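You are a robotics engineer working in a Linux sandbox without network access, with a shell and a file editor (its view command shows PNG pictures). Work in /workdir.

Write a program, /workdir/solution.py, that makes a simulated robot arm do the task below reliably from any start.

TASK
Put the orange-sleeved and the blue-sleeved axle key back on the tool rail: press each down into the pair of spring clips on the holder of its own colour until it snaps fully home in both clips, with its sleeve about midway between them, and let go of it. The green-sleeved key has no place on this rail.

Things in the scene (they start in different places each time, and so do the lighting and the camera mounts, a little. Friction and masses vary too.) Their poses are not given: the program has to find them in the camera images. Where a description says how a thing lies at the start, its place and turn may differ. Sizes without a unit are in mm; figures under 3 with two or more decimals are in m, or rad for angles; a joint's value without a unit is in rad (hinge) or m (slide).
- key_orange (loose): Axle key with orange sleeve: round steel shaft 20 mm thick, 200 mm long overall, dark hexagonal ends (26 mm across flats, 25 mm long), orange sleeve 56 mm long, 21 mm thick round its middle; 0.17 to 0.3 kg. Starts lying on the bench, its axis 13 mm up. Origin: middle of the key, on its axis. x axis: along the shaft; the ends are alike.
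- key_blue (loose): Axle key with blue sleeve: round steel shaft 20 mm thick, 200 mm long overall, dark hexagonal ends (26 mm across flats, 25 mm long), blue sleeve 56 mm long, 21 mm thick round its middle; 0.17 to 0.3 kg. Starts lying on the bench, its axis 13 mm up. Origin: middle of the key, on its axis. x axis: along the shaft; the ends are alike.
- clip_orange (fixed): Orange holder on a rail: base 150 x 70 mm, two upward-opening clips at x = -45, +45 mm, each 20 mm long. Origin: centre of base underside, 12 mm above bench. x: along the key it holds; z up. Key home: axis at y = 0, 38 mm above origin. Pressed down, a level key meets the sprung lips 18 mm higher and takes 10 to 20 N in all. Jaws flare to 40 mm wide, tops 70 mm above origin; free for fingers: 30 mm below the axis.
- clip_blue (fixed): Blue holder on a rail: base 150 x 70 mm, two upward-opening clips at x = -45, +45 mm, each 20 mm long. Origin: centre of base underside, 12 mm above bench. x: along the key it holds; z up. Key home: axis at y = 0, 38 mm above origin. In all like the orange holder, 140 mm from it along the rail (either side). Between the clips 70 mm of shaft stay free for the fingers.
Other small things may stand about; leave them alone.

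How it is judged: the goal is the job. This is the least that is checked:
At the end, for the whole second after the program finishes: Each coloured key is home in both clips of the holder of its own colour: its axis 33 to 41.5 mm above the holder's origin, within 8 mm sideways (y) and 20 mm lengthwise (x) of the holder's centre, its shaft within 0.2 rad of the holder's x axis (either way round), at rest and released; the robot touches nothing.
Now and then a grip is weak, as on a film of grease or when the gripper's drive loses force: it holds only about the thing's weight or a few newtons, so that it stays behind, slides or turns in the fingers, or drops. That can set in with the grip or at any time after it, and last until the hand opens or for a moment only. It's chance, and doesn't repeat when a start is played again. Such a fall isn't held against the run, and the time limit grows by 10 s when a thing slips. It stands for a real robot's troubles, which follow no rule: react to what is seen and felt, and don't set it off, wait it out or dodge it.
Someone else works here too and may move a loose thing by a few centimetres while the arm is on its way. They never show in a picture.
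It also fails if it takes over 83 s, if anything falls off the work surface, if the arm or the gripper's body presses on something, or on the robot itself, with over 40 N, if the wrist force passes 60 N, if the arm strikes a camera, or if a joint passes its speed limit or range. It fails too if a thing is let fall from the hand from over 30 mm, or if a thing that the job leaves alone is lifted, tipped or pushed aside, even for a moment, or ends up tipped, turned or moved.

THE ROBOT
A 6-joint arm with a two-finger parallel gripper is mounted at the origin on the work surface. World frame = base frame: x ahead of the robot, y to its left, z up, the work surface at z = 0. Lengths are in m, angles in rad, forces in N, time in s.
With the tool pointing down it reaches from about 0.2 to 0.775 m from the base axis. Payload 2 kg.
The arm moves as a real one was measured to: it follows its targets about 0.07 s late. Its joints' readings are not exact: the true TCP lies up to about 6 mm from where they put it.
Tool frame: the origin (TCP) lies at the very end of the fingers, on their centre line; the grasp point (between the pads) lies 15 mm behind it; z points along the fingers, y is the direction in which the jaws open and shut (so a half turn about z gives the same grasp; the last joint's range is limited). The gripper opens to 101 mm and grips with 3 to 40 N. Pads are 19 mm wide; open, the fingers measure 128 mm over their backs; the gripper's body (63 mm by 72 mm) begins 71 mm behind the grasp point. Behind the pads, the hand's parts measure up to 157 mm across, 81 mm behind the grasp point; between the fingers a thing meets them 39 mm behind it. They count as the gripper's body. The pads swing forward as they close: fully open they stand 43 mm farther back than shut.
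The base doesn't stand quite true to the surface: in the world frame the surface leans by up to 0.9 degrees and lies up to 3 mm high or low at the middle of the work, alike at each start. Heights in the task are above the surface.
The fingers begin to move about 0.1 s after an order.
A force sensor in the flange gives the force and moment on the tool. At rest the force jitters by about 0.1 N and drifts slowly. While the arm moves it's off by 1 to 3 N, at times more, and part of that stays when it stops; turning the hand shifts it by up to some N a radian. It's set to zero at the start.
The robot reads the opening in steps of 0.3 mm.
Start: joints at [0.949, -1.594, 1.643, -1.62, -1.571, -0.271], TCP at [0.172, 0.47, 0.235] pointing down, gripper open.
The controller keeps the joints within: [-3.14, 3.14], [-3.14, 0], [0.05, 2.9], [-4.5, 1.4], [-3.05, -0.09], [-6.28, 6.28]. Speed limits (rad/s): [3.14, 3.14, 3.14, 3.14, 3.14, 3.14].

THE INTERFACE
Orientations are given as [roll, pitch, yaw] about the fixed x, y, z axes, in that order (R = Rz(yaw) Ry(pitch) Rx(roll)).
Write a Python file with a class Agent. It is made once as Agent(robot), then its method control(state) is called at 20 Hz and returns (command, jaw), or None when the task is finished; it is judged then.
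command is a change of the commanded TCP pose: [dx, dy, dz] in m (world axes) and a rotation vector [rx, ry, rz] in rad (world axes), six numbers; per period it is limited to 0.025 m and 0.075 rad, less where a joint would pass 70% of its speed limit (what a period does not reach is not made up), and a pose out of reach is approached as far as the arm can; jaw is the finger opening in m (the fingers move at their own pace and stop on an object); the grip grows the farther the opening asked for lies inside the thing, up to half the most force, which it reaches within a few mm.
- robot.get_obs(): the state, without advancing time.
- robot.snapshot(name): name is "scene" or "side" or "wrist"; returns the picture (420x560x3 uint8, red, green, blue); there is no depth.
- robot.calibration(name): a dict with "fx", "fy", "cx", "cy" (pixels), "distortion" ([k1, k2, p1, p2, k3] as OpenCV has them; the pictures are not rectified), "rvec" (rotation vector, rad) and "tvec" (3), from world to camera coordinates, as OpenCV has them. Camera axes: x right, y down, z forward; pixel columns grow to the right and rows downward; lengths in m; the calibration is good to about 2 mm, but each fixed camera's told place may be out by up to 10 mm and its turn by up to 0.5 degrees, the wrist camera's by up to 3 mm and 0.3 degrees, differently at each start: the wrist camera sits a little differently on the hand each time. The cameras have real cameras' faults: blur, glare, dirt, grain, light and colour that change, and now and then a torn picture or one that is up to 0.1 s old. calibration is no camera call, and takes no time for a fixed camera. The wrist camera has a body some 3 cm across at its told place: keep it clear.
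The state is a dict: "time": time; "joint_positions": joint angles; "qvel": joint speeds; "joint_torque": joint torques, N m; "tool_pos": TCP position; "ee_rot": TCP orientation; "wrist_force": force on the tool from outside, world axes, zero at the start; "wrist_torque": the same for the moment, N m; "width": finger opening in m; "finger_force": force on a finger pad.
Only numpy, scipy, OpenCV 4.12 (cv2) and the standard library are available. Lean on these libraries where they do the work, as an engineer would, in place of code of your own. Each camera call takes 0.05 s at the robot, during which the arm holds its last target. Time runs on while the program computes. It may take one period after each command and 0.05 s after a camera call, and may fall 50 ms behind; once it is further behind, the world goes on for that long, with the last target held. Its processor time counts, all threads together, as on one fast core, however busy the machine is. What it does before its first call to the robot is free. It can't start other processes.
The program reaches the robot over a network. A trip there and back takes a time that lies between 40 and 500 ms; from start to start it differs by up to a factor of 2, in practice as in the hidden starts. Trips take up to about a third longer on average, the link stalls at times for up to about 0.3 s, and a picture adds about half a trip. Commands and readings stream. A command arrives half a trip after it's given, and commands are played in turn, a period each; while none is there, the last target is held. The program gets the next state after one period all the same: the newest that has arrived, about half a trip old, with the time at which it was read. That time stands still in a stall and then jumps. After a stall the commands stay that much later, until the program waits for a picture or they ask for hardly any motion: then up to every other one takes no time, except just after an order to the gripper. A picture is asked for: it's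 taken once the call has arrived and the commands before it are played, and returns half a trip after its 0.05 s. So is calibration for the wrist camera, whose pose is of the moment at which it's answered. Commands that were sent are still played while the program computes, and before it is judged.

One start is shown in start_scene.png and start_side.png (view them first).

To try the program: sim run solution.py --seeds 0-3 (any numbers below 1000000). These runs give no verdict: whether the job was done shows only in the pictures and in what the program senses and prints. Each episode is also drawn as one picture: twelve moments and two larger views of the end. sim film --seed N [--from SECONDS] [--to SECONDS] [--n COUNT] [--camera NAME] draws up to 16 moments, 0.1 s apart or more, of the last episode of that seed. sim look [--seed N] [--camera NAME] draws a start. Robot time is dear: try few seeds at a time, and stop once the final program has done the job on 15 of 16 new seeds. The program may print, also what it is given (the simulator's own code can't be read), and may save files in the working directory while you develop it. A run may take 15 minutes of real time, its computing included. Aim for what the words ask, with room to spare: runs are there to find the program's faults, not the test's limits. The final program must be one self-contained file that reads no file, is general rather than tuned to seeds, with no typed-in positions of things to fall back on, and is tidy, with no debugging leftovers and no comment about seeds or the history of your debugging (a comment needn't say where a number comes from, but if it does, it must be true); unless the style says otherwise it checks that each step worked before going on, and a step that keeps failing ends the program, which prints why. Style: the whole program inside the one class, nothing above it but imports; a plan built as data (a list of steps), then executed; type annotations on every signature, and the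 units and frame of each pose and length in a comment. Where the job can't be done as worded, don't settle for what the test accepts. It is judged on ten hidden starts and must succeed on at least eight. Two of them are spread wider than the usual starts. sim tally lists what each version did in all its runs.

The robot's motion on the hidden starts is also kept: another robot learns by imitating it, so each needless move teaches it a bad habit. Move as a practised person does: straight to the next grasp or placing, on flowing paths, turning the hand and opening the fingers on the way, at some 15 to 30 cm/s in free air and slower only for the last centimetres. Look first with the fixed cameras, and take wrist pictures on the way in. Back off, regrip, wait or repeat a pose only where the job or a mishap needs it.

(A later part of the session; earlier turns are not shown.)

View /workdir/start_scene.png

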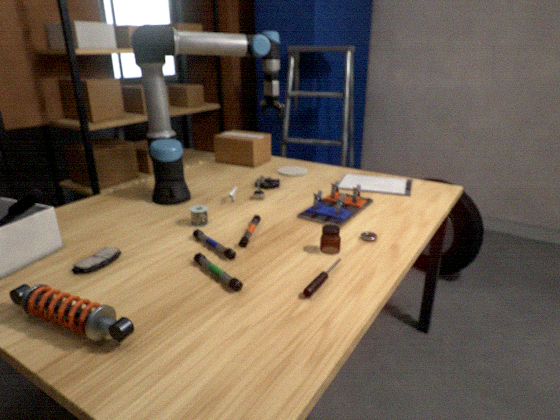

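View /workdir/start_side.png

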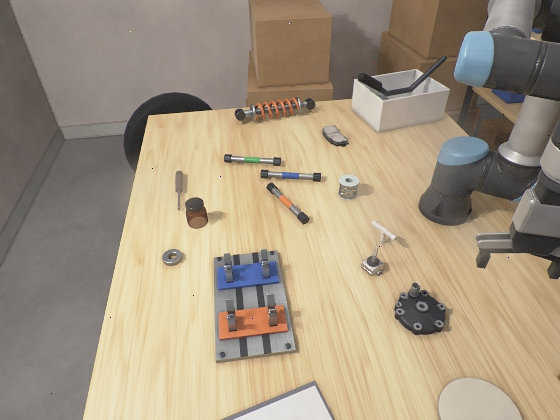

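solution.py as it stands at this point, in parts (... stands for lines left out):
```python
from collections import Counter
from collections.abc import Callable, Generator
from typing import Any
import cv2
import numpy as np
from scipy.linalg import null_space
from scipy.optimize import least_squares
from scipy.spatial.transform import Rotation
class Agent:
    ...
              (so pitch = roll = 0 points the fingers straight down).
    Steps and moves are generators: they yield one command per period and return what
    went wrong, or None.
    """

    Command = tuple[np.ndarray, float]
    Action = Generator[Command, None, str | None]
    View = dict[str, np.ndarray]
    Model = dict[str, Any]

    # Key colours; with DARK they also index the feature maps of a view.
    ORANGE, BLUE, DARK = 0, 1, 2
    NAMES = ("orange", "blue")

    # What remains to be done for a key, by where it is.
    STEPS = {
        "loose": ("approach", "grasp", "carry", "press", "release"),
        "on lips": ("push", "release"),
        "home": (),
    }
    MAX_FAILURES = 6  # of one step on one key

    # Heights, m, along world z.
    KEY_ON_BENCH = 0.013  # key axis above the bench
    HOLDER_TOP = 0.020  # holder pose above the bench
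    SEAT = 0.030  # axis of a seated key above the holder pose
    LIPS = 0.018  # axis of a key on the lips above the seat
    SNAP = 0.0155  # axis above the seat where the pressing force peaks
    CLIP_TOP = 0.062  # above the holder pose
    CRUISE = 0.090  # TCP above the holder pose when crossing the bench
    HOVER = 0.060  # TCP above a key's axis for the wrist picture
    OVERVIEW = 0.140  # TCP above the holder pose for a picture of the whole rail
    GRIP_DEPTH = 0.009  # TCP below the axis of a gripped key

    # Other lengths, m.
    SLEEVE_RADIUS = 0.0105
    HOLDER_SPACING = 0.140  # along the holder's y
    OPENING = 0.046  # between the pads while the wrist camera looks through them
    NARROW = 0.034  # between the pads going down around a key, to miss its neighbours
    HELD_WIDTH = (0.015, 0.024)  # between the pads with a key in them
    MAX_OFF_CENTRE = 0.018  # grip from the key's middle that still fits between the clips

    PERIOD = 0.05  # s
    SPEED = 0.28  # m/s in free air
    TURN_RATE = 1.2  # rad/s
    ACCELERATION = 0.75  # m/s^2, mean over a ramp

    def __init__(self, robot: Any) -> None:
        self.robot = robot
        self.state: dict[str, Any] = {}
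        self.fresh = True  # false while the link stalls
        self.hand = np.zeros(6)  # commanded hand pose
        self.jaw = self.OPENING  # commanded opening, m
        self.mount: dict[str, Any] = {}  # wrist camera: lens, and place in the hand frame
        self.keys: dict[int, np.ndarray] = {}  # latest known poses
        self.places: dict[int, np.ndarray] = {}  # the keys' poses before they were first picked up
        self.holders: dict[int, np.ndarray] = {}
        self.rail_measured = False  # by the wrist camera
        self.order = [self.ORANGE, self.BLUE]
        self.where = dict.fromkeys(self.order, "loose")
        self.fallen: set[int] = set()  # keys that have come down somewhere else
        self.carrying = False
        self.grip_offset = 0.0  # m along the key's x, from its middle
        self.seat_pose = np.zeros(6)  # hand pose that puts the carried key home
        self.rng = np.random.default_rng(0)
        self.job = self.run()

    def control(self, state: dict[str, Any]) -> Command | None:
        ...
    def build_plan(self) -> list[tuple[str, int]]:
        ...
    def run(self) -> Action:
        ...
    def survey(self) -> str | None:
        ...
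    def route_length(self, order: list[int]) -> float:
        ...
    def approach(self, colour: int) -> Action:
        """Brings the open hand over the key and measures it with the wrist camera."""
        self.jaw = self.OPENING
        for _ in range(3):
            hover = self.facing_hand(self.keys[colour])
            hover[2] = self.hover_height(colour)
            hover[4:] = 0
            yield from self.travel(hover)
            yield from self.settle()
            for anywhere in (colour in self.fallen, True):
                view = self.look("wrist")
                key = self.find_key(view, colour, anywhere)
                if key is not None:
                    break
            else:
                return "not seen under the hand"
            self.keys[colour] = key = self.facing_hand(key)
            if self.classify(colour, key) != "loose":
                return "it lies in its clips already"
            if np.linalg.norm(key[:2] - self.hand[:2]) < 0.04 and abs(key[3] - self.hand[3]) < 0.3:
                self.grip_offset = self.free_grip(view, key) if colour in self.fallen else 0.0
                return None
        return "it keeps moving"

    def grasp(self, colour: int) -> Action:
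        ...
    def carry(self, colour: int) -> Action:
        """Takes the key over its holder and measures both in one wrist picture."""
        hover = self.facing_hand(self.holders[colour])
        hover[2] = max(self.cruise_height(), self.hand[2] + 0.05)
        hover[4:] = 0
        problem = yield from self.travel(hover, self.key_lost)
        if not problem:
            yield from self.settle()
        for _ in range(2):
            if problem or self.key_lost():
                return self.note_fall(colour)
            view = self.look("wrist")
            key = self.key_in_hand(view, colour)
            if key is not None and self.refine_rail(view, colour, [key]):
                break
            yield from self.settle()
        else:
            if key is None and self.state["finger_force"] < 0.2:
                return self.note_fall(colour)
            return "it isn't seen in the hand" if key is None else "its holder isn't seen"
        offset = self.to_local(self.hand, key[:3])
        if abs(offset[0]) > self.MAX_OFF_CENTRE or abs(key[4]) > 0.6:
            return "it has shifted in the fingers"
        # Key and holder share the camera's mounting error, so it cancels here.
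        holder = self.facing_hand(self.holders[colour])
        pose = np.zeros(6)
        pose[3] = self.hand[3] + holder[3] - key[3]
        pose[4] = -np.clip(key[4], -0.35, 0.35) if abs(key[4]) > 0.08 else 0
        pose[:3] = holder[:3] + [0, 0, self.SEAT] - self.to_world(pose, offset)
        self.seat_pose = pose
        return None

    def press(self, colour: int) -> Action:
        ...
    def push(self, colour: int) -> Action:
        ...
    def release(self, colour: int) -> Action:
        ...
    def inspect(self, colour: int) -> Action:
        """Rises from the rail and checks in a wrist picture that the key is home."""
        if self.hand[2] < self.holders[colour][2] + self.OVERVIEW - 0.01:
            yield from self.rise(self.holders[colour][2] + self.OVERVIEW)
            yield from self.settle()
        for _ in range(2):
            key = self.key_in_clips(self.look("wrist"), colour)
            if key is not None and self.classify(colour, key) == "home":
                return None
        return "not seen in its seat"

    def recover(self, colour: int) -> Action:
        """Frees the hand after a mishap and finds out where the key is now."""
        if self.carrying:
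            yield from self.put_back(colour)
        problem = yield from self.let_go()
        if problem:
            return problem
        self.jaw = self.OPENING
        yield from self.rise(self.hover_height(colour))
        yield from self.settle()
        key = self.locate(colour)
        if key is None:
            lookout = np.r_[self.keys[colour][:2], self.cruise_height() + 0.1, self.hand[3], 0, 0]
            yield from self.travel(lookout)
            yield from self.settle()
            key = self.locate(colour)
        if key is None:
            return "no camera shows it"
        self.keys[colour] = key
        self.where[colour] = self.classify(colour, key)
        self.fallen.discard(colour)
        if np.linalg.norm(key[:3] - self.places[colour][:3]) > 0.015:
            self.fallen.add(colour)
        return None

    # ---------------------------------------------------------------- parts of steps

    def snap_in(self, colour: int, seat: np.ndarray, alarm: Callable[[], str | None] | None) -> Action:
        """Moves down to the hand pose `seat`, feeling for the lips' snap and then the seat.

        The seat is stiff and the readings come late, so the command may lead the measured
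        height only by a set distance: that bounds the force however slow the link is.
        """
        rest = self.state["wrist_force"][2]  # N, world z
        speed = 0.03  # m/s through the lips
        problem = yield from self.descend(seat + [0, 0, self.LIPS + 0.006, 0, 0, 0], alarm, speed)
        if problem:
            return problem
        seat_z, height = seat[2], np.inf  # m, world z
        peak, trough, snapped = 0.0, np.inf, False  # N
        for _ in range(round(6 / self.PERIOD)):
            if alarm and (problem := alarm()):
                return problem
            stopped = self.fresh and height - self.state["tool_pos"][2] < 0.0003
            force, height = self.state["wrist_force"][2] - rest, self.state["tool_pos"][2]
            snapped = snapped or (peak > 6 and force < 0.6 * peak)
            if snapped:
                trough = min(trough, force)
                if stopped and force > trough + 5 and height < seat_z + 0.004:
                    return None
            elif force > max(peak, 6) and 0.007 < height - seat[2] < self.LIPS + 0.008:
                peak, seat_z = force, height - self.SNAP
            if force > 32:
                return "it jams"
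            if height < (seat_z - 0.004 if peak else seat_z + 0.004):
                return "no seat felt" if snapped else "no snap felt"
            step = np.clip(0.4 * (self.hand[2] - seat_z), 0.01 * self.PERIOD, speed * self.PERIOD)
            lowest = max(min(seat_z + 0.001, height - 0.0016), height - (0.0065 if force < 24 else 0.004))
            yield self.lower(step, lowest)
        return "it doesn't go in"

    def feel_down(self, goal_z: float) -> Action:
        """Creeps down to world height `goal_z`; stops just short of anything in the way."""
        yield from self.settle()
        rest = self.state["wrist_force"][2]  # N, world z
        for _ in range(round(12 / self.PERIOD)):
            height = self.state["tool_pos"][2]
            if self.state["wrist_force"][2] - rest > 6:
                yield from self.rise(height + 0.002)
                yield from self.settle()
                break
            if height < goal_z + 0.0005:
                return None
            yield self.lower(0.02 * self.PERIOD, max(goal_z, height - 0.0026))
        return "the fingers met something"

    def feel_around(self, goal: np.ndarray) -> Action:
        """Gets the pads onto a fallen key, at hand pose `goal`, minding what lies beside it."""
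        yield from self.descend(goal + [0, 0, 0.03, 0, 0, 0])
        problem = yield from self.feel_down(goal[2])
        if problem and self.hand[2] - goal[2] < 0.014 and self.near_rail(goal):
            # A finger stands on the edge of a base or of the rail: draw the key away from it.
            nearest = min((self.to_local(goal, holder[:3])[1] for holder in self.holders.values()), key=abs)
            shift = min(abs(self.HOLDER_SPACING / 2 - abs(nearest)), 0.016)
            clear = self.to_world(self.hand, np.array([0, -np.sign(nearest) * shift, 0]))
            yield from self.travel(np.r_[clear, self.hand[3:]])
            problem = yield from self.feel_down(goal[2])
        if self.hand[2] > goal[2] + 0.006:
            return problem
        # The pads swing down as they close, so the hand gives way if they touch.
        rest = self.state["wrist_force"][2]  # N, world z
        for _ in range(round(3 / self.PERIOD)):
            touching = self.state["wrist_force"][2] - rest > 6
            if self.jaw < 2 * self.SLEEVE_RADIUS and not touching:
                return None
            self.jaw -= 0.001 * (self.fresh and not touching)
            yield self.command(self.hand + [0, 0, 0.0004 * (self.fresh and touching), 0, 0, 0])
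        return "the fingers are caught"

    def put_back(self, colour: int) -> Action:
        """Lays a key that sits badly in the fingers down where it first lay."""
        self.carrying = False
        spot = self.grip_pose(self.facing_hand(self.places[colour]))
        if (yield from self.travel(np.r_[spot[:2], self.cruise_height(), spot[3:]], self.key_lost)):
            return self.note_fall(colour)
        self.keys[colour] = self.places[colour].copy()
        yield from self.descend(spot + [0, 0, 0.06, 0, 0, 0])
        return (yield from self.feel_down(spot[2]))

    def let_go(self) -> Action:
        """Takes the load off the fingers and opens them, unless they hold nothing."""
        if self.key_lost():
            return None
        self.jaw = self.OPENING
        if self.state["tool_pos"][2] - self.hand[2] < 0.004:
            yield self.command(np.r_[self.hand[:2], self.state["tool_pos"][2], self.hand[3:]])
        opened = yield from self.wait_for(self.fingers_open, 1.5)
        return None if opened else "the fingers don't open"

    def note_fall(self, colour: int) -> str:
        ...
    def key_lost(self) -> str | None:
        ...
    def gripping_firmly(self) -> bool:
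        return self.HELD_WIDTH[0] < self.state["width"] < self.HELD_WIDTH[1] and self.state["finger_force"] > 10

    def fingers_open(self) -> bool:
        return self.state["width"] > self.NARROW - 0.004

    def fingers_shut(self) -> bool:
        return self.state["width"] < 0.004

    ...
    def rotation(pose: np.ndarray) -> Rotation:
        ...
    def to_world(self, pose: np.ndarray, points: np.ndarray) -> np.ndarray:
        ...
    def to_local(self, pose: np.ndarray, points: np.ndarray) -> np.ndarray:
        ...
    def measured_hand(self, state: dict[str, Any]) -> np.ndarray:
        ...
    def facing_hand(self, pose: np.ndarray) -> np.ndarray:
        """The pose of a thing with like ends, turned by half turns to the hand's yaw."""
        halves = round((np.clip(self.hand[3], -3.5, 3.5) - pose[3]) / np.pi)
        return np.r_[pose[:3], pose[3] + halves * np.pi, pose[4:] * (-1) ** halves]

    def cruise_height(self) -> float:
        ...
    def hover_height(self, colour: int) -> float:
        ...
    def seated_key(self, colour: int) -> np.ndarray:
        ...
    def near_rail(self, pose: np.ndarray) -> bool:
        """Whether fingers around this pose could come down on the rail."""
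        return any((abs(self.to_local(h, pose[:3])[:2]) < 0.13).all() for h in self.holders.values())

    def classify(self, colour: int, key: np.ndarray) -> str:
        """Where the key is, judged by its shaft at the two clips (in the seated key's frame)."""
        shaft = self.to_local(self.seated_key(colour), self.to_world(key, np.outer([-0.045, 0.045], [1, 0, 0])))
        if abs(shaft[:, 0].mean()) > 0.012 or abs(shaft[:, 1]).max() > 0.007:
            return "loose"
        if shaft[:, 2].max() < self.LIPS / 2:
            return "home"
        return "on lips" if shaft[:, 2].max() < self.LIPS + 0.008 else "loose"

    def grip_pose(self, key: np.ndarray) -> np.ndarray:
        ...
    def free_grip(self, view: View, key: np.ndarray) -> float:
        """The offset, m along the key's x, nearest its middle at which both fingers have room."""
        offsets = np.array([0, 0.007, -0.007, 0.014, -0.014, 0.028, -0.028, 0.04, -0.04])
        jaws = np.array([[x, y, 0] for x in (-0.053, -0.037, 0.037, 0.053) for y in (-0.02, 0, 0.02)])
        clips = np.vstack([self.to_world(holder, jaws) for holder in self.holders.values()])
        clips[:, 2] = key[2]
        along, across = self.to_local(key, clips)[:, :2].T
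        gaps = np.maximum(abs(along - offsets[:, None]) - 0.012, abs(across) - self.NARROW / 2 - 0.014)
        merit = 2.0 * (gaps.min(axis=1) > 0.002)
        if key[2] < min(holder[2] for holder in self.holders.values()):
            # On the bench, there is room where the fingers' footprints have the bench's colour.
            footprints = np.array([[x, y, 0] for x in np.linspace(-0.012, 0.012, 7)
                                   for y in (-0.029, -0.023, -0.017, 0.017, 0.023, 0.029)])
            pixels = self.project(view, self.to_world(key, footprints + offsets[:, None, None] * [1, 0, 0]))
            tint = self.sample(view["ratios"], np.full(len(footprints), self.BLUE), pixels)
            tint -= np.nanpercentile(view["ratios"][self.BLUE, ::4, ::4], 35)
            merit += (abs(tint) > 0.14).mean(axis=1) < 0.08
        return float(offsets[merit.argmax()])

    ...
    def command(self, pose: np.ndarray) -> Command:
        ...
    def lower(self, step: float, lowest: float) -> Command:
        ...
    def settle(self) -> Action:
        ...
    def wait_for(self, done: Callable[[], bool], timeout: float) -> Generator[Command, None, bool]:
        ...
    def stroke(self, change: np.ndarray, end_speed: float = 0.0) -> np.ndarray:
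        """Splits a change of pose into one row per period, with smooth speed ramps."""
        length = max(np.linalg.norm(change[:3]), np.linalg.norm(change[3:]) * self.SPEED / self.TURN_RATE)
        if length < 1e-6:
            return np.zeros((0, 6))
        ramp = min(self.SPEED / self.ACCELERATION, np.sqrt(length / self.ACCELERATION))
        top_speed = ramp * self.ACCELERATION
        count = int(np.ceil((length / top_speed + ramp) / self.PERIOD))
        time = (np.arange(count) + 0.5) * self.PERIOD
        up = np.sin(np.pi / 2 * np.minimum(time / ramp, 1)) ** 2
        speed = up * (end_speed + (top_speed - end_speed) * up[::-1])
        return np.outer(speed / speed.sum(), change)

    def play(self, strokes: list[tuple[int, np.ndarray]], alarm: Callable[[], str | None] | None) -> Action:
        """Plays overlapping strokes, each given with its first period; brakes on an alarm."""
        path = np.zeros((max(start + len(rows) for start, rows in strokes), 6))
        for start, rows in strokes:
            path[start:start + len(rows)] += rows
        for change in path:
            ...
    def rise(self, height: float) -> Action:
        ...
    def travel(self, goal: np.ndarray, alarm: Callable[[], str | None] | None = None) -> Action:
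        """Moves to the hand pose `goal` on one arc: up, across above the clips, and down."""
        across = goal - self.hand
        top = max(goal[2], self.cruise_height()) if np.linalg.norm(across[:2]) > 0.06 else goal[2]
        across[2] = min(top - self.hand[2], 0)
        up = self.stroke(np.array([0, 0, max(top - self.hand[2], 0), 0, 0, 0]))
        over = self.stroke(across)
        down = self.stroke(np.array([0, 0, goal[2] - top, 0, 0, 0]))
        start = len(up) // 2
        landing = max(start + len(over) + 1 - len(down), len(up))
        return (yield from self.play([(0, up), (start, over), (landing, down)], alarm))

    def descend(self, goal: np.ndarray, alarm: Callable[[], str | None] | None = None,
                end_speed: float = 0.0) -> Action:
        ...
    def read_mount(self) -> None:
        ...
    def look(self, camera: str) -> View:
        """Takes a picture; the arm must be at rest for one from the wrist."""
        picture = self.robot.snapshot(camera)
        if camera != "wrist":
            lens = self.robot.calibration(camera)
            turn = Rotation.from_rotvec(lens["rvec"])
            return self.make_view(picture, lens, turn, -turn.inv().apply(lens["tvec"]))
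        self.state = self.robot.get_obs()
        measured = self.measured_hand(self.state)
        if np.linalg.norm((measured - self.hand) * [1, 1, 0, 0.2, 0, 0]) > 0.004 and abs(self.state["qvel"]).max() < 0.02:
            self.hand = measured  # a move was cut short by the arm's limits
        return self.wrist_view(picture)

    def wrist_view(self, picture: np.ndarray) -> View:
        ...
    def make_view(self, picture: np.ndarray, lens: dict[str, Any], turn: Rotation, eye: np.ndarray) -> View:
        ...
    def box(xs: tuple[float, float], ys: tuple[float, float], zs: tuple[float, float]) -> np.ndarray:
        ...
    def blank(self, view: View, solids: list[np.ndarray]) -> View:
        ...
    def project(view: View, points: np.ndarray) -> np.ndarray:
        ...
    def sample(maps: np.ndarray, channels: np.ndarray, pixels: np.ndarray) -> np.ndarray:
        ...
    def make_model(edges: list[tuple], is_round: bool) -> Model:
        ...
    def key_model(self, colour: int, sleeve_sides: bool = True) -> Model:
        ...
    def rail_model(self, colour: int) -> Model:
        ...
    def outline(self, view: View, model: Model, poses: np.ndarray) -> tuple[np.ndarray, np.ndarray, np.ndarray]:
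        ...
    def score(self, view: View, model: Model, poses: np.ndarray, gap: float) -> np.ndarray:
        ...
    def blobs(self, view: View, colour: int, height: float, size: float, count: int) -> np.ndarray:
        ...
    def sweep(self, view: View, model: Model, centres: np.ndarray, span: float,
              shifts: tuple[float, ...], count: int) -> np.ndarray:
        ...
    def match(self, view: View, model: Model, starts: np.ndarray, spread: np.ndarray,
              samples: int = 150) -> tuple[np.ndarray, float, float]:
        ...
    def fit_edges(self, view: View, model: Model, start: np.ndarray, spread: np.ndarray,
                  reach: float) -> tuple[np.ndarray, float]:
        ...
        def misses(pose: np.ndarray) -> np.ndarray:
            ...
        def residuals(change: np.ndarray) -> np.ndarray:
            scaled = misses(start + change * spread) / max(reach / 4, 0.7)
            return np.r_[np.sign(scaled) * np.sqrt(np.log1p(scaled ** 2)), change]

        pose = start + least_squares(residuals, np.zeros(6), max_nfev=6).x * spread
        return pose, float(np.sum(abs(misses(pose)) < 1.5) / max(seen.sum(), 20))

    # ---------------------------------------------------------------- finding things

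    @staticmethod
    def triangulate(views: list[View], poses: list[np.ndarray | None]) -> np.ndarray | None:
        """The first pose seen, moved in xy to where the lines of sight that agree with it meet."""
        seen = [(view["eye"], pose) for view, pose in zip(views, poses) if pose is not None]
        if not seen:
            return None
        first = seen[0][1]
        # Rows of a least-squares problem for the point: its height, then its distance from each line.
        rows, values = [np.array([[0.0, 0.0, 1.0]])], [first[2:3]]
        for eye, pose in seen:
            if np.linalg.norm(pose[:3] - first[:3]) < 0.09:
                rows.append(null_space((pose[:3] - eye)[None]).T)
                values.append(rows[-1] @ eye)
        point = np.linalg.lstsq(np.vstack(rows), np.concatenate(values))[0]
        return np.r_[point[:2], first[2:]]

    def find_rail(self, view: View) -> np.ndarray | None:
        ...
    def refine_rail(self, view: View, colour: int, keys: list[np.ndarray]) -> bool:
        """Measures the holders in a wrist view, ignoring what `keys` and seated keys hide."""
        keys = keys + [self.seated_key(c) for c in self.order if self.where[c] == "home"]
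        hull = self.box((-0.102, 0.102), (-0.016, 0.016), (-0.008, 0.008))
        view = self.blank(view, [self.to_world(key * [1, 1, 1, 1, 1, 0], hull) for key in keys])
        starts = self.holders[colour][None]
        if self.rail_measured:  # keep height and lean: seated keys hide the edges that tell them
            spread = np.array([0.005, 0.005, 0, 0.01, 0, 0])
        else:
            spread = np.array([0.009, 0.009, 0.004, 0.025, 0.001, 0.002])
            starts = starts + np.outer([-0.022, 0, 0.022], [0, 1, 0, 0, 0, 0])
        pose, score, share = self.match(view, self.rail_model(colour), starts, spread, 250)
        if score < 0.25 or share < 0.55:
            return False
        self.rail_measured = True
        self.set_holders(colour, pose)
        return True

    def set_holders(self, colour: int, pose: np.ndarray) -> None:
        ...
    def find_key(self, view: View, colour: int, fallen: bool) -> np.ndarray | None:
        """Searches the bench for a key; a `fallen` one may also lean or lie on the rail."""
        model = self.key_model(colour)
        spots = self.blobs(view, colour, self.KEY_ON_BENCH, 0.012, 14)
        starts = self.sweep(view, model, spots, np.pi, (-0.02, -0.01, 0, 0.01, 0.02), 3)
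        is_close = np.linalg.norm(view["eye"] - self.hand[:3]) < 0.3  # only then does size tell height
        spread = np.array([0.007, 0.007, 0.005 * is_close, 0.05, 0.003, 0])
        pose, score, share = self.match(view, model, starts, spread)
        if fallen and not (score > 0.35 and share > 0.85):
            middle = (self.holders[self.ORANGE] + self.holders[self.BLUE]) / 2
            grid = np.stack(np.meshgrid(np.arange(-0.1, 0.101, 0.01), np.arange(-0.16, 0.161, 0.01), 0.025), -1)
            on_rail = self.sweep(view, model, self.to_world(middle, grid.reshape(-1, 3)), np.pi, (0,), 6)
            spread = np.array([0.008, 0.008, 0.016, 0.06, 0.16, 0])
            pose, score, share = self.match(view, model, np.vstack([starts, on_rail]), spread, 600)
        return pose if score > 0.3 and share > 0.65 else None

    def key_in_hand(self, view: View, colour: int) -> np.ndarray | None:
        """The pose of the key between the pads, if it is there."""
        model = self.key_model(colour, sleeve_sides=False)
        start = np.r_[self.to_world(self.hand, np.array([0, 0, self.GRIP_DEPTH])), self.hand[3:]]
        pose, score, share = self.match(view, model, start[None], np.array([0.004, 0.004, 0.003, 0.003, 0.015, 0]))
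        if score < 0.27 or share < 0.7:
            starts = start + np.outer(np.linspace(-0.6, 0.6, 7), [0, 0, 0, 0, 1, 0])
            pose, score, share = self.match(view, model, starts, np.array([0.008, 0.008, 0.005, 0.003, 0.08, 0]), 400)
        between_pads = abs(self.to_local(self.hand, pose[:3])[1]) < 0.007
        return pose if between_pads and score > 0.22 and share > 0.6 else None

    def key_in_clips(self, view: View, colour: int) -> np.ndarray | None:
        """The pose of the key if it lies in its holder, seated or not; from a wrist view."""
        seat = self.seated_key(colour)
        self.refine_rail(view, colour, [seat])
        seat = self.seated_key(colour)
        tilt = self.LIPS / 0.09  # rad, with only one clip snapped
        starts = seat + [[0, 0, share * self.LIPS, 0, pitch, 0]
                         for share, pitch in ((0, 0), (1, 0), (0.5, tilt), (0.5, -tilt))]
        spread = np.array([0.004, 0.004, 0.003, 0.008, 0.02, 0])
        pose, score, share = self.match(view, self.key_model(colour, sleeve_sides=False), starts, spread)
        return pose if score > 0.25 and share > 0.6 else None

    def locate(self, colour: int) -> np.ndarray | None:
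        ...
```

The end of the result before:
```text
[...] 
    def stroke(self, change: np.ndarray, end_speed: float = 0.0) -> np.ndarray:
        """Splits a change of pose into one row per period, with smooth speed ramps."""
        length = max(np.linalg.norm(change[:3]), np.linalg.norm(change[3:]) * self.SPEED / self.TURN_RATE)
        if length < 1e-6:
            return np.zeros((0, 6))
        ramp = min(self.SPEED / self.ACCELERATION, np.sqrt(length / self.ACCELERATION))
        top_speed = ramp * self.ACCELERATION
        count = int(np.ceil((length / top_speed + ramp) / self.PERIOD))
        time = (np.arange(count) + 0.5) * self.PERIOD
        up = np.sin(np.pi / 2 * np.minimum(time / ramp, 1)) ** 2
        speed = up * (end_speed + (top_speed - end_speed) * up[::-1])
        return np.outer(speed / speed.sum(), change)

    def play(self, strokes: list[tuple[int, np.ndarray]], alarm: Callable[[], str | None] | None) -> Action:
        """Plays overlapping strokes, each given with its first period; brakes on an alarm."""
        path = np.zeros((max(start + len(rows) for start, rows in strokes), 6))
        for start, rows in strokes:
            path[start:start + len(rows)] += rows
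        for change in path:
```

```bash
cd /workdir; python3 - <<'E'
s=open('solution.py').read()
def rep(a,b):
    global s
    assert s.count(a)==1,(s.count(a),a)
    s=s.replace(a,b)
def note(line,c): rep(line+"\n",line+"  # "+c+"\n")
rep("    CLIP_TOP = 0.062  # above the holder pose\n","")
rep('''    View = dict[str, np.ndarray]
    Model = dict[str, Any]
''','''    Alarm = Callable[[], str | None]  # says why a move has to stop
    View = dict[str, np.ndarray]  # see make_view
    Model = dict[str, Any]  # see make_model
''')
s=s.replace("alarm: Callable[[], str | None] | None","alarm: Alarm | None")
rep('''    def descend(self, goal: np.ndarray, alarm: Alarm | None = None,
                end_speed: float = 0.0) -> Action:''','''    def descend(self, goal: np.ndarray, alarm: Alarm | None = None, end_speed: float = 0.0) -> Action:''')
rep('''    PERIOD = 0.05  # s
''','''    # Forces, N.
    CONTACT = 6.0  # along world z: clearly more than the sensor's error in motion
    JAMMED = 32.0  # along world z: clearly more than the lips need
    FIRM_GRIP = 10.0  # on a pad

    PERIOD = 0.05  # s
''')
rep('''        self.hand = np.zeros(6)  # commanded hand pose''','''        self.hand = np.zeros(6)  # commanded hand pose (world; m, rad)''')
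rep("# latest known poses","# latest known key poses (world; m, rad)")
rep("# the keys' poses before they were first picked up","# key poses before the first pick (world; m, rad)")
note("        self.holders: dict[int, np.ndarray] = {}","holder poses (world; m, rad)")
rep("# hand pose that puts the carried key home","# hand pose that puts the carried key home (world; m, rad)")
rep('''            if np.linalg.norm(key[:2] - self.hand[:2]) < 0.04 and''','''            # Up to 0.04 m in the world's xy and 0.3 rad of yaw can be made up on the way down.
            if np.linalg.norm(key[:2] - self.hand[:2]) < 0.04 and''')
note("        hover[2] = max(self.cruise_height(), self.hand[2] + 0.05)","m, world z")
note("        offset = self.to_local(self.hand, key[:3])","m, hand frame")
rep('''        # Key and holder share the camera's mounting error, so it cancels here.
''','''        # Key and holder share the camera's mounting error, so it cancels here. The hand
        # tilts by up to 0.35 rad to level a key that has turned; the clips do the rest.
''')
note("        if self.hand[2] < self.holders[colour][2] + self.OVERVIEW - 0.01:","m, world z")
rep('''            lookout = np.r_''','''            # Look again from 0.1 m above cruising height, over where the key was last known.
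            lookout = np.r_''')
note("        if np.linalg.norm(key[:3] - self.places[colour][:3]) > 0.015:","m, world")
rep('''        problem = yield from self.descend(seat + [0, 0, self.LIPS + 0.006, 0, 0, 0], alarm, speed)
''','''        above_lips = seat + [0, 0, self.LIPS + 0.006, 0, 0, 0]  # hand pose (world; m, rad)
        problem = yield from self.descend(above_lips, alarm, speed)
''')
rep('''        peak, trough, snapped = 0.0, np.inf, False  # N
''','''        peak, trough = 0.0, np.inf  # N: the most before the snap, the least after it
        snapped = False
        tolerance = 0.004  # m, on seat_z
''')
note('''            stopped = self.fresh and height - self.state["tool_pos"][2] < 0.0003''',"m in a period")
rep("snapped or (peak > 6 and force < 0.6 * peak)","snapped or (peak > 0 and force < 0.6 * peak)")
rep("height < seat_z + 0.004:\n                    return None","height < seat_z + tolerance:\n                    return None")
rep('''            elif force > max(peak, 6) and 0.007 < height - seat[2] < self.LIPS + 0.008:
''','''            elif force > max(peak, self.CONTACT) and 0.007 < height - seat[2] < self.LIPS + 0.008:  # m
''')
rep("if force > 32:","if force > self.JAMMED:")
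rep("(seat_z - 0.004 if peak else seat_z + 0.004)","(seat_z - tolerance if peak else seat_z + tolerance)")
rep('''            step = np.clip(0.4 * (self.hand[2] - seat_z), 0.01 * self.PERIOD, speed * self.PERIOD)
            lowest = max(min(seat_z + 0.001, height - 0.0016), height - (0.0065 if force < 24 else 0.004))
''','''            step = np.clip(0.4 * (self.hand[2] - seat_z), 0.01 * self.PERIOD, speed * self.PERIOD)  # m
            lead = 0.0065 if force < 0.75 * self.JAMMED else 0.004  # m; only 0.0016 m at the seat
            lowest = max(min(seat_z + 0.001, height - 0.0016), height - lead)  # m, world z
''')
s=s.replace('- rest > 6','- rest > self.CONTACT')
rep('["finger_force"] > 10','["finger_force"] > self.FIRM_GRIP')
rep('''        return self.HELD_WIDTH[0] < self.state["width"] < self.HELD_WIDTH[1] and self.state''','''        narrowest, widest = self.HELD_WIDTH
        return narrowest < self.state["width"] < widest and self.state''')
rep('''            height = self.state["tool_pos"][2]
            if self''','''            height = self.state["tool_pos"][2]  # m, world z
            if self''')
note("            yield self.lower(0.02 * self.PERIOD, max(goal_z, height - 0.0026))","0.02 m/s, 0.0026 m of lead")
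note("        yield from self.descend(goal + [0, 0, 0.03, 0, 0, 0])","m, world z")
rep("            # A finger stands on the edge of a base or of the rail: draw the key away from it.\n","            # A finger stands on the edge of a base or of the rail: draw the key away from it\n            # (lengths in m along the hand's y).\n")
note("        if self.hand[2] > goal[2] + 0.006:","m, world z: the pads would miss the key's axis")
rep("so the hand gives way if they touch.","so the hand gives way if they touch (steps in m).")
note("        yield from self.descend(spot + [0, 0, 0.06, 0, 0, 0])","m, world z: room for a drooping end")
note('''        if self.state["tool_pos"][2] - self.hand[2] < 0.004:''',"m, world z: held up, not still moving")
note('''        return self.state["width"] > self.NARROW - 0.004''',"m")
note('''        return self.state["width"] < 0.004''',"m")
rep('''"""The pose of a thing with like ends, turned by half turns to the hand's yaw."""''','''"""The pose of a thing with like ends, turned by half turns to the hand's yaw.

        Beyond 3.5 rad the way back is preferred, which keeps the last joint in its range.
        """''')
rep('''"""Whether fingers around this pose could come down on the rail."""''','''"""Whether this pose is within 0.13 m of a holder, along the holder's x and y."""''')
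rep("(in the seated key's frame)","(m, in the seated key's frame)")
rep('''        jaws = np.array([[x, y, 0] for''','''        # The clips' jaws, m in a holder's frame; then their gaps to the fingers, m in the key's frame.
        jaws = np.array([[x, y, 0] for''')
rep("the fingers' footprints have the bench's colour.","the fingers' footprints (m, key frame) are bench-coloured.")
rep('''        """Splits a change of pose into one row per period, with smooth speed ramps."""''','''        """Splits a change of pose (world; m, rad) into one row per period, with smooth speed ramps."""''')
rep('''        top = max(goal[2], self.cruise_height()) if np.linalg.norm(across[:2]) > 0.06 else goal[2]
''','''        is_far = np.linalg.norm(across[:2]) > 0.06  # m, world xy
        top = max(goal[2], self.cruise_height()) if is_far else goal[2]  # m, world z
''')
rep('''        if np.linalg.norm((measured - self.hand) * [1, 1, 0, 0.2, 0, 0]) > 0.004 and abs(self.state["qvel"]).max() < 0.02:
''','''        lag = np.linalg.norm((measured - self.hand) * [1, 1, 0, 0.2, 0, 0])  # m in world xy; yaw at 0.2 m
        if lag > 0.004 and abs(self.state["qvel"]).max() < 0.02:
''')
rep('''    # ---------------------------------------------------------------- finding things
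''','''    # ---------------------------------------------------------------- finding things
    # Each `spread`, and each offset added to a pose, is in m and rad along the world's axes.
''')
note("            if np.linalg.norm(pose[:3] - first[:3]) < 0.09:","m, world")
note("        hull = self.box((-0.102, 0.102), (-0.016, 0.016), (-0.008, 0.008))","m, key frame")
rep("< 0.3  # only then does size tell height","< 0.3  # m; only then does size tell height")
rep('''            middle = (self''','''            # Try every place on the rail: a grid in m, in a frame midway between the holders.
            middle = (self''')
note("        between_pads = abs(self.to_local(self.hand, pose[:3])[1]) < 0.007","m, hand y")
rep('''        seat = self.seated_key(colour)
        self.refine_rail(view, colour, [seat])
        seat = self.seated_key(colour)
''','''        self.refine_rail(view, colour, [self.seated_key(colour)])
        seat = self.seated_key(colour)
''')
open('solution.py','w').write(s)
E
awk 'length>120{print FILENAME":"FNR": "length}' solution.py; sed -n '535,$p' solution.py; python3 dev/off.py | grep -c home
```

```text
        path = np.zeros((max(start + len(rows) for start, rows in strokes), 6))
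        for start, rows in strokes:
            path[start:start + len(rows)] += rows
        for change in path:
            if alarm and (problem := alarm()):
                for share in (0.7, 0.4, 0.15) if change[2] > -1e-4 else ():
                    yield self.command(self.hand + share * change)
                return problem
            yield self.command(self.hand + change)
        return None

    def rise(self, height: float) -> Action:
        """Moves straight up to world z `height`, if the hand is lower."""
        rows = self.stroke(np.array([0, 0, max(height - self.hand[2], 0), 0, 0, 0]))
        return (yield from self.play([(0, rows)], None))

    def travel(self, goal: np.ndarray, alarm: Alarm | None = None) -> Action:
        """Moves to the hand pose `goal` on one arc: up, across above the clips, and down."""
        across = goal - self.hand
        is_far = np.linalg.norm(across[:2]) > 0.06  # m, world xy
        top = max(goal[2], self.cruise_height()) if is_far else goal[2]  # m, world z
        across[2] = min(top - self.hand[2], 0)
        up = self.stroke(np.array([0, 0, max(top - self.hand[2], 0), 0, 0, 0]))
        over = self.stroke(across)
        down = self.stroke(np.array([0, 0, goal[2] - top, 0, 0, 0]))
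        start = len(up) // 2
        landing = max(start + len(over) + 1 - len(down), len(up))
        return (yield from self.play([(0, up), (start, over), (landing, down)], alarm))

    def descend(self, goal: np.ndarray, alarm: Alarm | None = None, end_speed: float = 0.0) -> Action:
        """Moves down to the hand pose `goal`, lining up during the first part of the way."""
        drop = np.array([0, 0, goal[2] - self.hand[2], 0, 0, 0])
        align, down = self.stroke(goal - self.hand - drop), self.stroke(drop, end_speed)
        return (yield from self.play([(0, align), (max(len(align) - len(down) // 2 - 1, 0), down)], alarm))

    # ---------------------------------------------------------------- pictures

    def read_mount(self) -> None:
        """Notes the wrist camera's place on the hand; call it while the arm is at rest."""
        self.mount = self.robot.calibration("wrist")
        turn = Rotation.from_rotvec(self.mount["rvec"])
        self.mount["eye"] = self.to_local(self.hand, -turn.inv().apply(self.mount["tvec"]))
        self.mount["turn"] = turn * self.rotation(self.hand)

    def look(self, camera: str) -> View:
        """Takes a picture; the arm must be at rest for one from the wrist."""
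        picture = self.robot.snapshot(camera)
        if camera != "wrist":
            lens = self.robot.calibration(camera)
            turn = Rotation.from_rotvec(lens["rvec"])
            return self.make_view(picture, lens, turn, -turn.inv().apply(lens["tvec"]))
        self.state = self.robot.get_obs()
        measured = self.measured_hand(self.state)
        lag = np.linalg.norm((measured - self.hand) * [1, 1, 0, 0.2, 0, 0])  # m in world xy; yaw at 0.2 m
        if lag > 0.004 and abs(self.state["qvel"]).max() < 0.02:
            self.hand = measured  # a move was cut short by the arm's limits
        return self.wrist_view(picture)

    def wrist_view(self, picture: np.ndarray) -> View:
        """The view of the wrist camera at the commanded pose, with the gripper blanked out."""
        turn = self.mount["turn"] * self.rotation(self.hand).inv()
        view = self.make_view(picture, self.mount, turn, self.to_world(self.hand, self.mount["eye"]))
        # Gripper parts as corners in the hand frame, m; the pads draw back as they open.
        pad = max(self.state["width"] / 2, self.SLEEVE_RADIUS)
        tip = 0.043 * (pad / 0.05) ** 2
        parts = [self.box((0.01, 0.032), (-0.022, 0.022), (0.114, 0.15))]
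        for side in (-1, 1):
            finger = self.box((-0.01, 0.011), (pad - 0.001, pad + 0.012), (tip - 0.001, tip + 0.03))
            knuckle = self.box((0, 0.01), (pad + 0.003, pad + 0.028), (tip + 0.038, tip + 0.042))
            root = self.box((0.01, 0.016), (0.006, 0.038), (0.1, 0.135))
            parts += [finger * [1, side, 1], np.vstack([knuckle, root]) * [1, side, 1]]
        return self.blank(view, [self.to_world(self.hand, part) for part in parts])

    def make_view(self, picture: np.ndarray, lens: dict[str, Any], turn: Rotation, eye: np.ndarray) -> View:
        """Feature maps (orange, blue, dark) of the rectified picture, with its projection.

        `turn` takes world to camera axes and `eye` is the camera's place, m in the world.
        Colour ratios ignore shadows and serve to find things; colour differences leave
        edges where they are and serve to measure them.
        """
        matrix = np.array([[lens["fx"], 0, lens["cx"]], [0, lens["fy"], lens["cy"]], [0, 0, 1]])
        rectified = cv2.undistort(picture, matrix, np.asarray(lens["distortion"]))
        smooth = cv2.GaussianBlur(rectified.astype(np.float32), (0, 0), 0.8)
        red, green, blue = cv2.split(smooth)
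        differences = np.stack([red - green, blue - green, -(red + green + blue) / 3])
        red, green, blue = cv2.split(cv2.log(smooth + 15))
        ratios = np.stack([1.3 * red - green - 0.3 * blue, blue - 0.7 * green - 0.3 * red, -(red + green + blue) / 6])
        return {"ratios": ratios, "differences": differences, "projection": matrix @ turn.as_matrix(), "eye": eye}

    @staticmethod
    def box(xs: tuple[float, float], ys: tuple[float, float], zs: tuple[float, float]) -> np.ndarray:
        return np.array([[x, y, z] for x in xs for y in ys for z in zs])

    def blank(self, view: View, solids: list[np.ndarray]) -> View:
        """The view with NaN where convex solids (corners, m in the world) hide the scene."""
        mask = np.zeros(view["ratios"].shape[1:], np.float32)
        for corners in solids:
            pixels = np.clip(self.project(view, corners), -5000, 5000).round().astype(np.int32)
            cv2.fillConvexPoly(mask, cv2.convexHull(pixels), np.nan)
        return view | {name: view[name] + mask for name in ("ratios", "differences")}

    @staticmethod
    def project(view: View, points: np.ndarray) -> np.ndarray:
        """Pixels (column, row) of points given in m in the world frame."""
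        rays = (points - view["eye"]) @ view["projection"].T
        return rays[..., :2] / np.maximum(rays[..., 2:], 1e-3)

    @staticmethod
    def sample(maps: np.ndarray, channels: np.ndarray, pixels: np.ndarray) -> np.ndarray:
        """Map values at pixels[i, j], from map channels[j]; NaN where nothing is seen."""
        values = np.empty(pixels.shape[:2], np.float32)
        for channel in np.unique(channels):
            chosen = channels == channel
            values[:, chosen] = cv2.remap(maps[channel], pixels[:, chosen].astype(np.float32), None,
                                          cv2.INTER_LINEAR, borderMode=cv2.BORDER_CONSTANT, borderValue=np.nan)
        return values

    # ---------------------------------------------------------------- outline models

    @staticmethod
    def make_model(edges: list[tuple], is_round: bool) -> Model:
        """Samples straight edges, given in m in the thing's own frame.

        An edge is (start xy, end xy, number of points, z if its face is turned away from
        the camera, z if turned towards it, outward xy, the map that is higher inside).
        A round thing's frame is rolled about x until its z faces the camera.
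        """
        rows = np.array([[*xy, away, towards, *outward, channel, index]
                         for index, (start, end, count, away, towards, outward, channel) in enumerate(edges)
                         for xy in np.linspace(start, end, count)])
        return {"xy": rows[:, :2], "z": rows[:, 2:4], "outward": rows[:, 4:6], "channel": rows[:, 6].astype(int),
                "edges": np.eye(len(edges))[rows[:, 7].astype(int)], "round": is_round}

    def key_model(self, colour: int, sleeve_sides: bool = True) -> Model:
        """Sleeve and hexagonal ends; the sleeve's sides don't show over its own holder."""
        edges = []
        for side in (-1, 1):
            edges += [
                ((side * 0.028, -0.004), (side * 0.028, 0.004), 4, 0.01, 0.01, (side, 0), colour),
                ((side * 0.1, -0.005), (side * 0.1, 0.005), 4, 0.013, -0.013, (side, 0), self.DARK),
                ((0.08, side * 0.0146), (0.095, side * 0.0146), 4, 0, 0, (0, side), self.DARK),
                ((-0.08, side * 0.0146), (-0.095, side * 0.0146), 4, 0, 0, (0, side), self.DARK),
            ]
            if sleeve_sides:
                y = side * self.SLEEVE_RADIUS
                edges.append(((-0.022, y), (0.022, y), 6, 0, 0, (0, side), colour))
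        return self.make_model(edges, True)

    def rail_model(self, colour: int) -> Model:
        """Both bases, in the frame of one holder: the blue one lies at +y of the orange one.

        Where a side face shows, the colour fades about halfway down it.
        """
        edges = []
        for channel in (self.ORANGE, self.BLUE):
            y = (channel - colour) * self.HOLDER_SPACING
            for side in (-1, 1):
                edges += [
                    ((-0.066, y + side * 0.035), (0.066, y + side * 0.035), 10, 0, -0.004, (0, side), channel),
                    ((side * 0.075, y - 0.03), (side * 0.075, y + 0.03), 8, 0, -0.004, (side, 0), channel),
                ]
        return self.make_model(edges, False)

    def outline(self, view: View, model: Model, poses: np.ndarray) -> tuple[np.ndarray, np.ndarray, np.ndarray]:
        """For each pose: the outline's points (m), outward and edgewise directions, in the world."""
        axes = self.rotation(poses).as_matrix().transpose(0, 2, 1)
        to_eye = view["eye"] - poses[:, :3]
        xy = np.tile(model["xy"], (len(poses), 1, 1))
        if model["round"]:
            across = np.cross(to_eye, axes[:, 0])
            across /= np.linalg.norm(across, axis=1, keepdims=True)
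            axes = np.stack([axes[:, 0], across, np.cross(axes[:, 0], across)], axis=1)
            # An end that rests on a flat looks widest from straight above, and every 60 degrees.
            roll = (np.arcsin(across[:, 2]) + np.pi / 6) % (np.pi / 3) - np.pi / 6
            xy[:, model["channel"] == self.DARK, 1] *= np.cos(roll)[:, None]
        eye = np.einsum("nij,nj->ni", axes[:, :2], to_eye)
        facing = eye @ model["outward"].T > np.sum(model["xy"] * model["outward"], axis=1)
        z = np.where(facing, model["z"][:, 1], model["z"][:, 0])
        points = poses[:, None, :3] + xy @ axes[:, :2] + z[..., None] * axes[:, None, 2]
        return points, model["outward"] @ axes[:, :2], model["outward"][:, ::-1] @ axes[:, :2]

    def score(self, view: View, model: Model, poses: np.ndarray, gap: float) -> np.ndarray:
        """For each pose, 0 to 1: how well all edges stand out, compared `gap` m to either side."""
        points, outward, _ = self.outline(view, model, poses)
        inside, outside = (self.sample(view["ratios"], model["channel"], self.project(view, points + shift * outward))
                           for shift in (-gap, gap))
        contrast = inside - outside
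        seen = ~np.isnan(contrast)
        contrast = np.nan_to_num(contrast / (abs(contrast) + 0.15))
        per_edge = (contrast @ model["edges"] + 0.1) / (seen @ model["edges"] + 0.5)
        return np.exp(np.log(np.clip(per_edge, 0.05, 1)).mean(axis=1))

    def blobs(self, view: View, colour: int, height: float, size: float, count: int) -> np.ndarray:
        """The most coloured spots of radius `size` m within reach, as world points at z = `height`."""
        step = 0.004  # m
        grid = np.stack(np.meshgrid(np.arange(0.1, 0.9, step), np.arange(-0.65, 0.65, step), height), -1)[:, :, 0]
        plan = self.sample(view["ratios"], np.full(grid.shape[1], colour), self.project(view, grid))
        plan[np.isnan(plan)] = np.nanmedian(plan)
        plan = cv2.GaussianBlur(plan, (0, 0), size / step) - cv2.GaussianBlur(plan, (0, 0), 2.5 * size / step)
        peaks = plan == cv2.dilate(plan, np.ones((5, 5)))
        return grid[peaks][np.argsort(-plan[peaks])[:count]]

    def sweep(self, view: View, model: Model, centres: np.ndarray, span: float,
              shifts: tuple[float, ...], count: int) -> np.ndarray:
        """The best `count` level poses at these world points, at most one for each.

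        Yaws from 0 to `span` are tried, each with `shifts` m along the thing's x.
        """
        yaws, along = (grid.ravel() for grid in np.meshgrid(np.arange(0, span, 0.1), shifts))
        moves = np.zeros((len(yaws), 6))
        moves[:, 0], moves[:, 1], moves[:, 3] = along * np.cos(yaws), along * np.sin(yaws), yaws
        poses = np.pad(centres, ((0, 0), (0, 3)))[:, None] + moves
        scores = self.score(view, model, poses.reshape(-1, 6), 0.009).reshape(len(centres), -1)
        return poses[np.arange(len(centres)), scores.argmax(axis=1)][np.argsort(-scores.max(axis=1))[:count]]

    def match(self, view: View, model: Model, starts: np.ndarray, spread: np.ndarray,
              samples: int = 150) -> tuple[np.ndarray, float, float]:
        """The best pose near any of `starts`, its score and the share of its outline that fits.

        `spread` (m and rad, like a pose) is how far the starts may be off.
        """
        for scale, gap in ((1, 0.007), (0.6, 0.005), (0.35, 0.003), (0.15, 0.002)):  # gap in m
            noise = self.rng.normal(size=(samples, 6)) * spread * scale
            noise[0] = 0
            poses = starts[:, None] + noise
            scores = self.score(view, model, poses.reshape(-1, 6), gap).reshape(len(starts), -1)
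            starts = np.take_along_axis(poses, np.argsort(-scores)[:, :4, None], axis=1).mean(axis=1)
        pose, share = starts[scores.max(axis=1).argmax()], 0.0
        for reach in (5.0, 2.5):  # pixels
            pose, share = self.fit_edges(view, model, pose, np.maximum(2 * spread, 1e-5), reach)
        return pose, float(scores.max()), share

    def fit_edges(self, view: View, model: Model, start: np.ndarray, spread: np.ndarray,
                  reach: float) -> tuple[np.ndarray, float]:
        """Fits the outline to the steepest edges within `reach` pixels of it."""
        points, outward, along = (array[0] for array in self.outline(view, model, start[None]))
        pixels = self.project(view, points)
        normals = (self.project(view, points + 1e-3 * along) - pixels)[:, ::-1] * [1, -1]
        normals /= np.linalg.norm(normals, axis=1, keepdims=True) + 1e-9
        normals *= np.sign(np.sum(normals * (self.project(view, points + 1e-3 * outward) - pixels), axis=1))[:, None]
        offsets = np.arange(-reach - 1, reach + 1.1, 0.25)
        profiles = self.sample(view["differences"], model["channel"], pixels + offsets[:, None, None] * normals)
        slopes, offsets = np.nan_to_num(profiles[:-8] - profiles[8:]), offsets[4:-4]
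        steepest = (slopes * np.exp(-0.5 * (offsets[:, None] / (2 * reach)) ** 2)).argmax(axis=0)
        targets = pixels + offsets[steepest, None] * normals
        seen = ~np.isnan(profiles).any(axis=0)
        found = seen & (slopes.max(axis=0) > 4)

        def misses(pose: np.ndarray) -> np.ndarray:
            shown = self.project(view, self.outline(view, model, pose[None])[0][0])
            return np.sum((shown - targets) * normals, axis=1)[found]

        def residuals(change: np.ndarray) -> np.ndarray:
            scaled = misses(start + change * spread) / max(reach / 4, 0.7)
            return np.r_[np.sign(scaled) * np.sqrt(np.log1p(scaled ** 2)), change]

        pose = start + least_squares(residuals, np.zeros(6), max_nfev=6).x * spread
        return pose, float(np.sum(abs(misses(pose)) < 1.5) / max(seen.sum(), 20))

    # ---------------------------------------------------------------- finding things
    # Each `spread`, and each offset added to a pose, is in m and rad along the world's axes.

    @staticmethod
    def triangulate(views: list[View], poses: list[np.ndarray | None]) -> np.ndarray | None:
        """The first pose seen, moved in xy to where the lines of sight that agree with it meet."""
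        seen = [(view["eye"], pose) for view, pose in zip(views, poses) if pose is not None]
        if not seen:
            return None
        first = seen[0][1]
        # Rows of a least-squares problem for the point: its height, then its distance from each line.
        rows, values = [np.array([[0.0, 0.0, 1.0]])], [first[2:3]]
        for eye, pose in seen:
            if np.linalg.norm(pose[:3] - first[:3]) < 0.09:  # m, world
                rows.append(null_space((pose[:3] - eye)[None]).T)
                values.append(rows[-1] @ eye)
        point = np.linalg.lstsq(np.vstack(rows), np.concatenate(values))[0]
        return np.r_[point[:2], first[2:]]

    def find_rail(self, view: View) -> np.ndarray | None:
        """Searches the bench for the two holders; gives the pose of the orange one."""
        model = self.rail_model(self.ORANGE)
        spots = self.blobs(view, self.ORANGE, self.HOLDER_TOP, 0.035, 6)
        starts = self.sweep(view, model, spots, 2 * np.pi, (-0.03, -0.015, 0, 0.015, 0.03), 3)
        pose, score, share = self.match(view, model, starts, np.array([0.01, 0.01, 0, 0.05, 0, 0]))
        return pose if score > 0.2 and share > 0.7 else None

    def refine_rail(self, view: View, colour: int, keys: list[np.ndarray]) -> bool:
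        """Measures the holders in a wrist view, ignoring what `keys` and seated keys hide."""
        keys = keys + [self.seated_key(c) for c in self.order if self.where[c] == "home"]
        hull = self.box((-0.102, 0.102), (-0.016, 0.016), (-0.008, 0.008))  # m, key frame
        view = self.blank(view, [self.to_world(key * [1, 1, 1, 1, 1, 0], hull) for key in keys])
        starts = self.holders[colour][None]
        if self.rail_measured:  # keep height and lean: seated keys hide the edges that tell them
            spread = np.array([0.005, 0.005, 0, 0.01, 0, 0])
        else:
            spread = np.array([0.009, 0.009, 0.004, 0.025, 0.001, 0.002])
            starts = starts + np.outer([-0.022, 0, 0.022], [0, 1, 0, 0, 0, 0])
        pose, score, share = self.match(view, self.rail_model(colour), starts, spread, 250)
        if score < 0.25 or share < 0.55:
            return False
        self.rail_measured = True
        self.set_holders(colour, pose)
        return True

    def set_holders(self, colour: int, pose: np.ndarray) -> None:
        """Records both holders from the pose of one."""
        for other in self.order:
            place = self.to_world(pose, np.array([0, (other - colour) * self.HOLDER_SPACING, 0]))
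            self.holders[other] = np.r_[place, pose[3:]]

    def find_key(self, view: View, colour: int, fallen: bool) -> np.ndarray | None:
        """Searches the bench for a key; a `fallen` one may also lean or lie on the rail."""
        model = self.key_model(colour)
        spots = self.blobs(view, colour, self.KEY_ON_BENCH, 0.012, 14)
        starts = self.sweep(view, model, spots, np.pi, (-0.02, -0.01, 0, 0.01, 0.02), 3)
        is_close = np.linalg.norm(view["eye"] - self.hand[:3]) < 0.3  # m; only then does size tell height
        spread = np.array([0.007, 0.007, 0.005 * is_close, 0.05, 0.003, 0])
        pose, score, share = self.match(view, model, starts, spread)
        if fallen and not (score > 0.35 and share > 0.85):
            # Try every place on the rail: a grid in m, in a frame midway between the holders.
            middle = (self.holders[self.ORANGE] + self.holders[self.BLUE]) / 2
            grid = np.stack(np.meshgrid(np.arange(-0.1, 0.101, 0.01), np.arange(-0.16, 0.161, 0.01), 0.025), -1)
            on_rail = self.sweep(view, model, self.to_world(middle, grid.reshape(-1, 3)), np.pi, (0,), 6)
            spread = np.array([0.008, 0.008, 0.016, 0.06, 0.16, 0])
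            pose, score, share = self.match(view, model, np.vstack([starts, on_rail]), spread, 600)
        return pose if score > 0.3 and share > 0.65 else None

    def key_in_hand(self, view: View, colour: int) -> np.ndarray | None:
        """The pose of the key between the pads, if it is there."""
        model = self.key_model(colour, sleeve_sides=False)
        start = np.r_[self.to_world(self.hand, np.array([0, 0, self.GRIP_DEPTH])), self.hand[3:]]
        pose, score, share = self.match(view, model, start[None], np.array([0.004, 0.004, 0.003, 0.003, 0.015, 0]))
        if score < 0.27 or share < 0.7:
            starts = start + np.outer(np.linspace(-0.6, 0.6, 7), [0, 0, 0, 0, 1, 0])
            pose, score, share = self.match(view, model, starts, np.array([0.008, 0.008, 0.005, 0.003, 0.08, 0]), 400)
        between_pads = abs(self.to_local(self.hand, pose[:3])[1]) < 0.007  # m, hand y
        return pose if between_pads and score > 0.22 and share > 0.6 else None

    def key_in_clips(self, view: View, colour: int) -> np.ndarray | None:
        """The pose of the key if it lies in its holder, seated or not; from a wrist view."""
        self.refine_rail(view, colour, [self.seated_key(colour)])
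        seat = self.seated_key(colour)
        tilt = self.LIPS / 0.09  # rad, with only one clip snapped
        starts = seat + [[0, 0, share * self.LIPS, 0, pitch, 0]
                         for share, pitch in ((0, 0), (1, 0), (0.5, tilt), (0.5, -tilt))]
        spread = np.array([0.004, 0.004, 0.003, 0.008, 0.02, 0])
        pose, score, share = self.match(view, self.key_model(colour, sleeve_sides=False), starts, spread)
        return pose if score > 0.25 and share > 0.6 else None

    def locate(self, colour: int) -> np.ndarray | None:
        """Looks for a key after a mishap, with the wrist camera first."""
        view = self.look("wrist")
        key = self.key_in_clips(view, colour) if self.near_rail(self.hand) else None
        if key is None:
            key = self.find_key(view, colour, True)
        for camera in ("side", "scene"):
            if key is None:
                key = self.find_key(self.look(camera), colour, True)
        return key
0
Traceback (most recent call last):
  File "/workdir/dev/off.py", line 27, in <module>
    elif tag[:3]=='key': a.find_key(v,k)
                         ~~~~~~~~~~^^^^^
TypeError: Agent.find_key() missing 1 required positional argument: 'fallen'
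```

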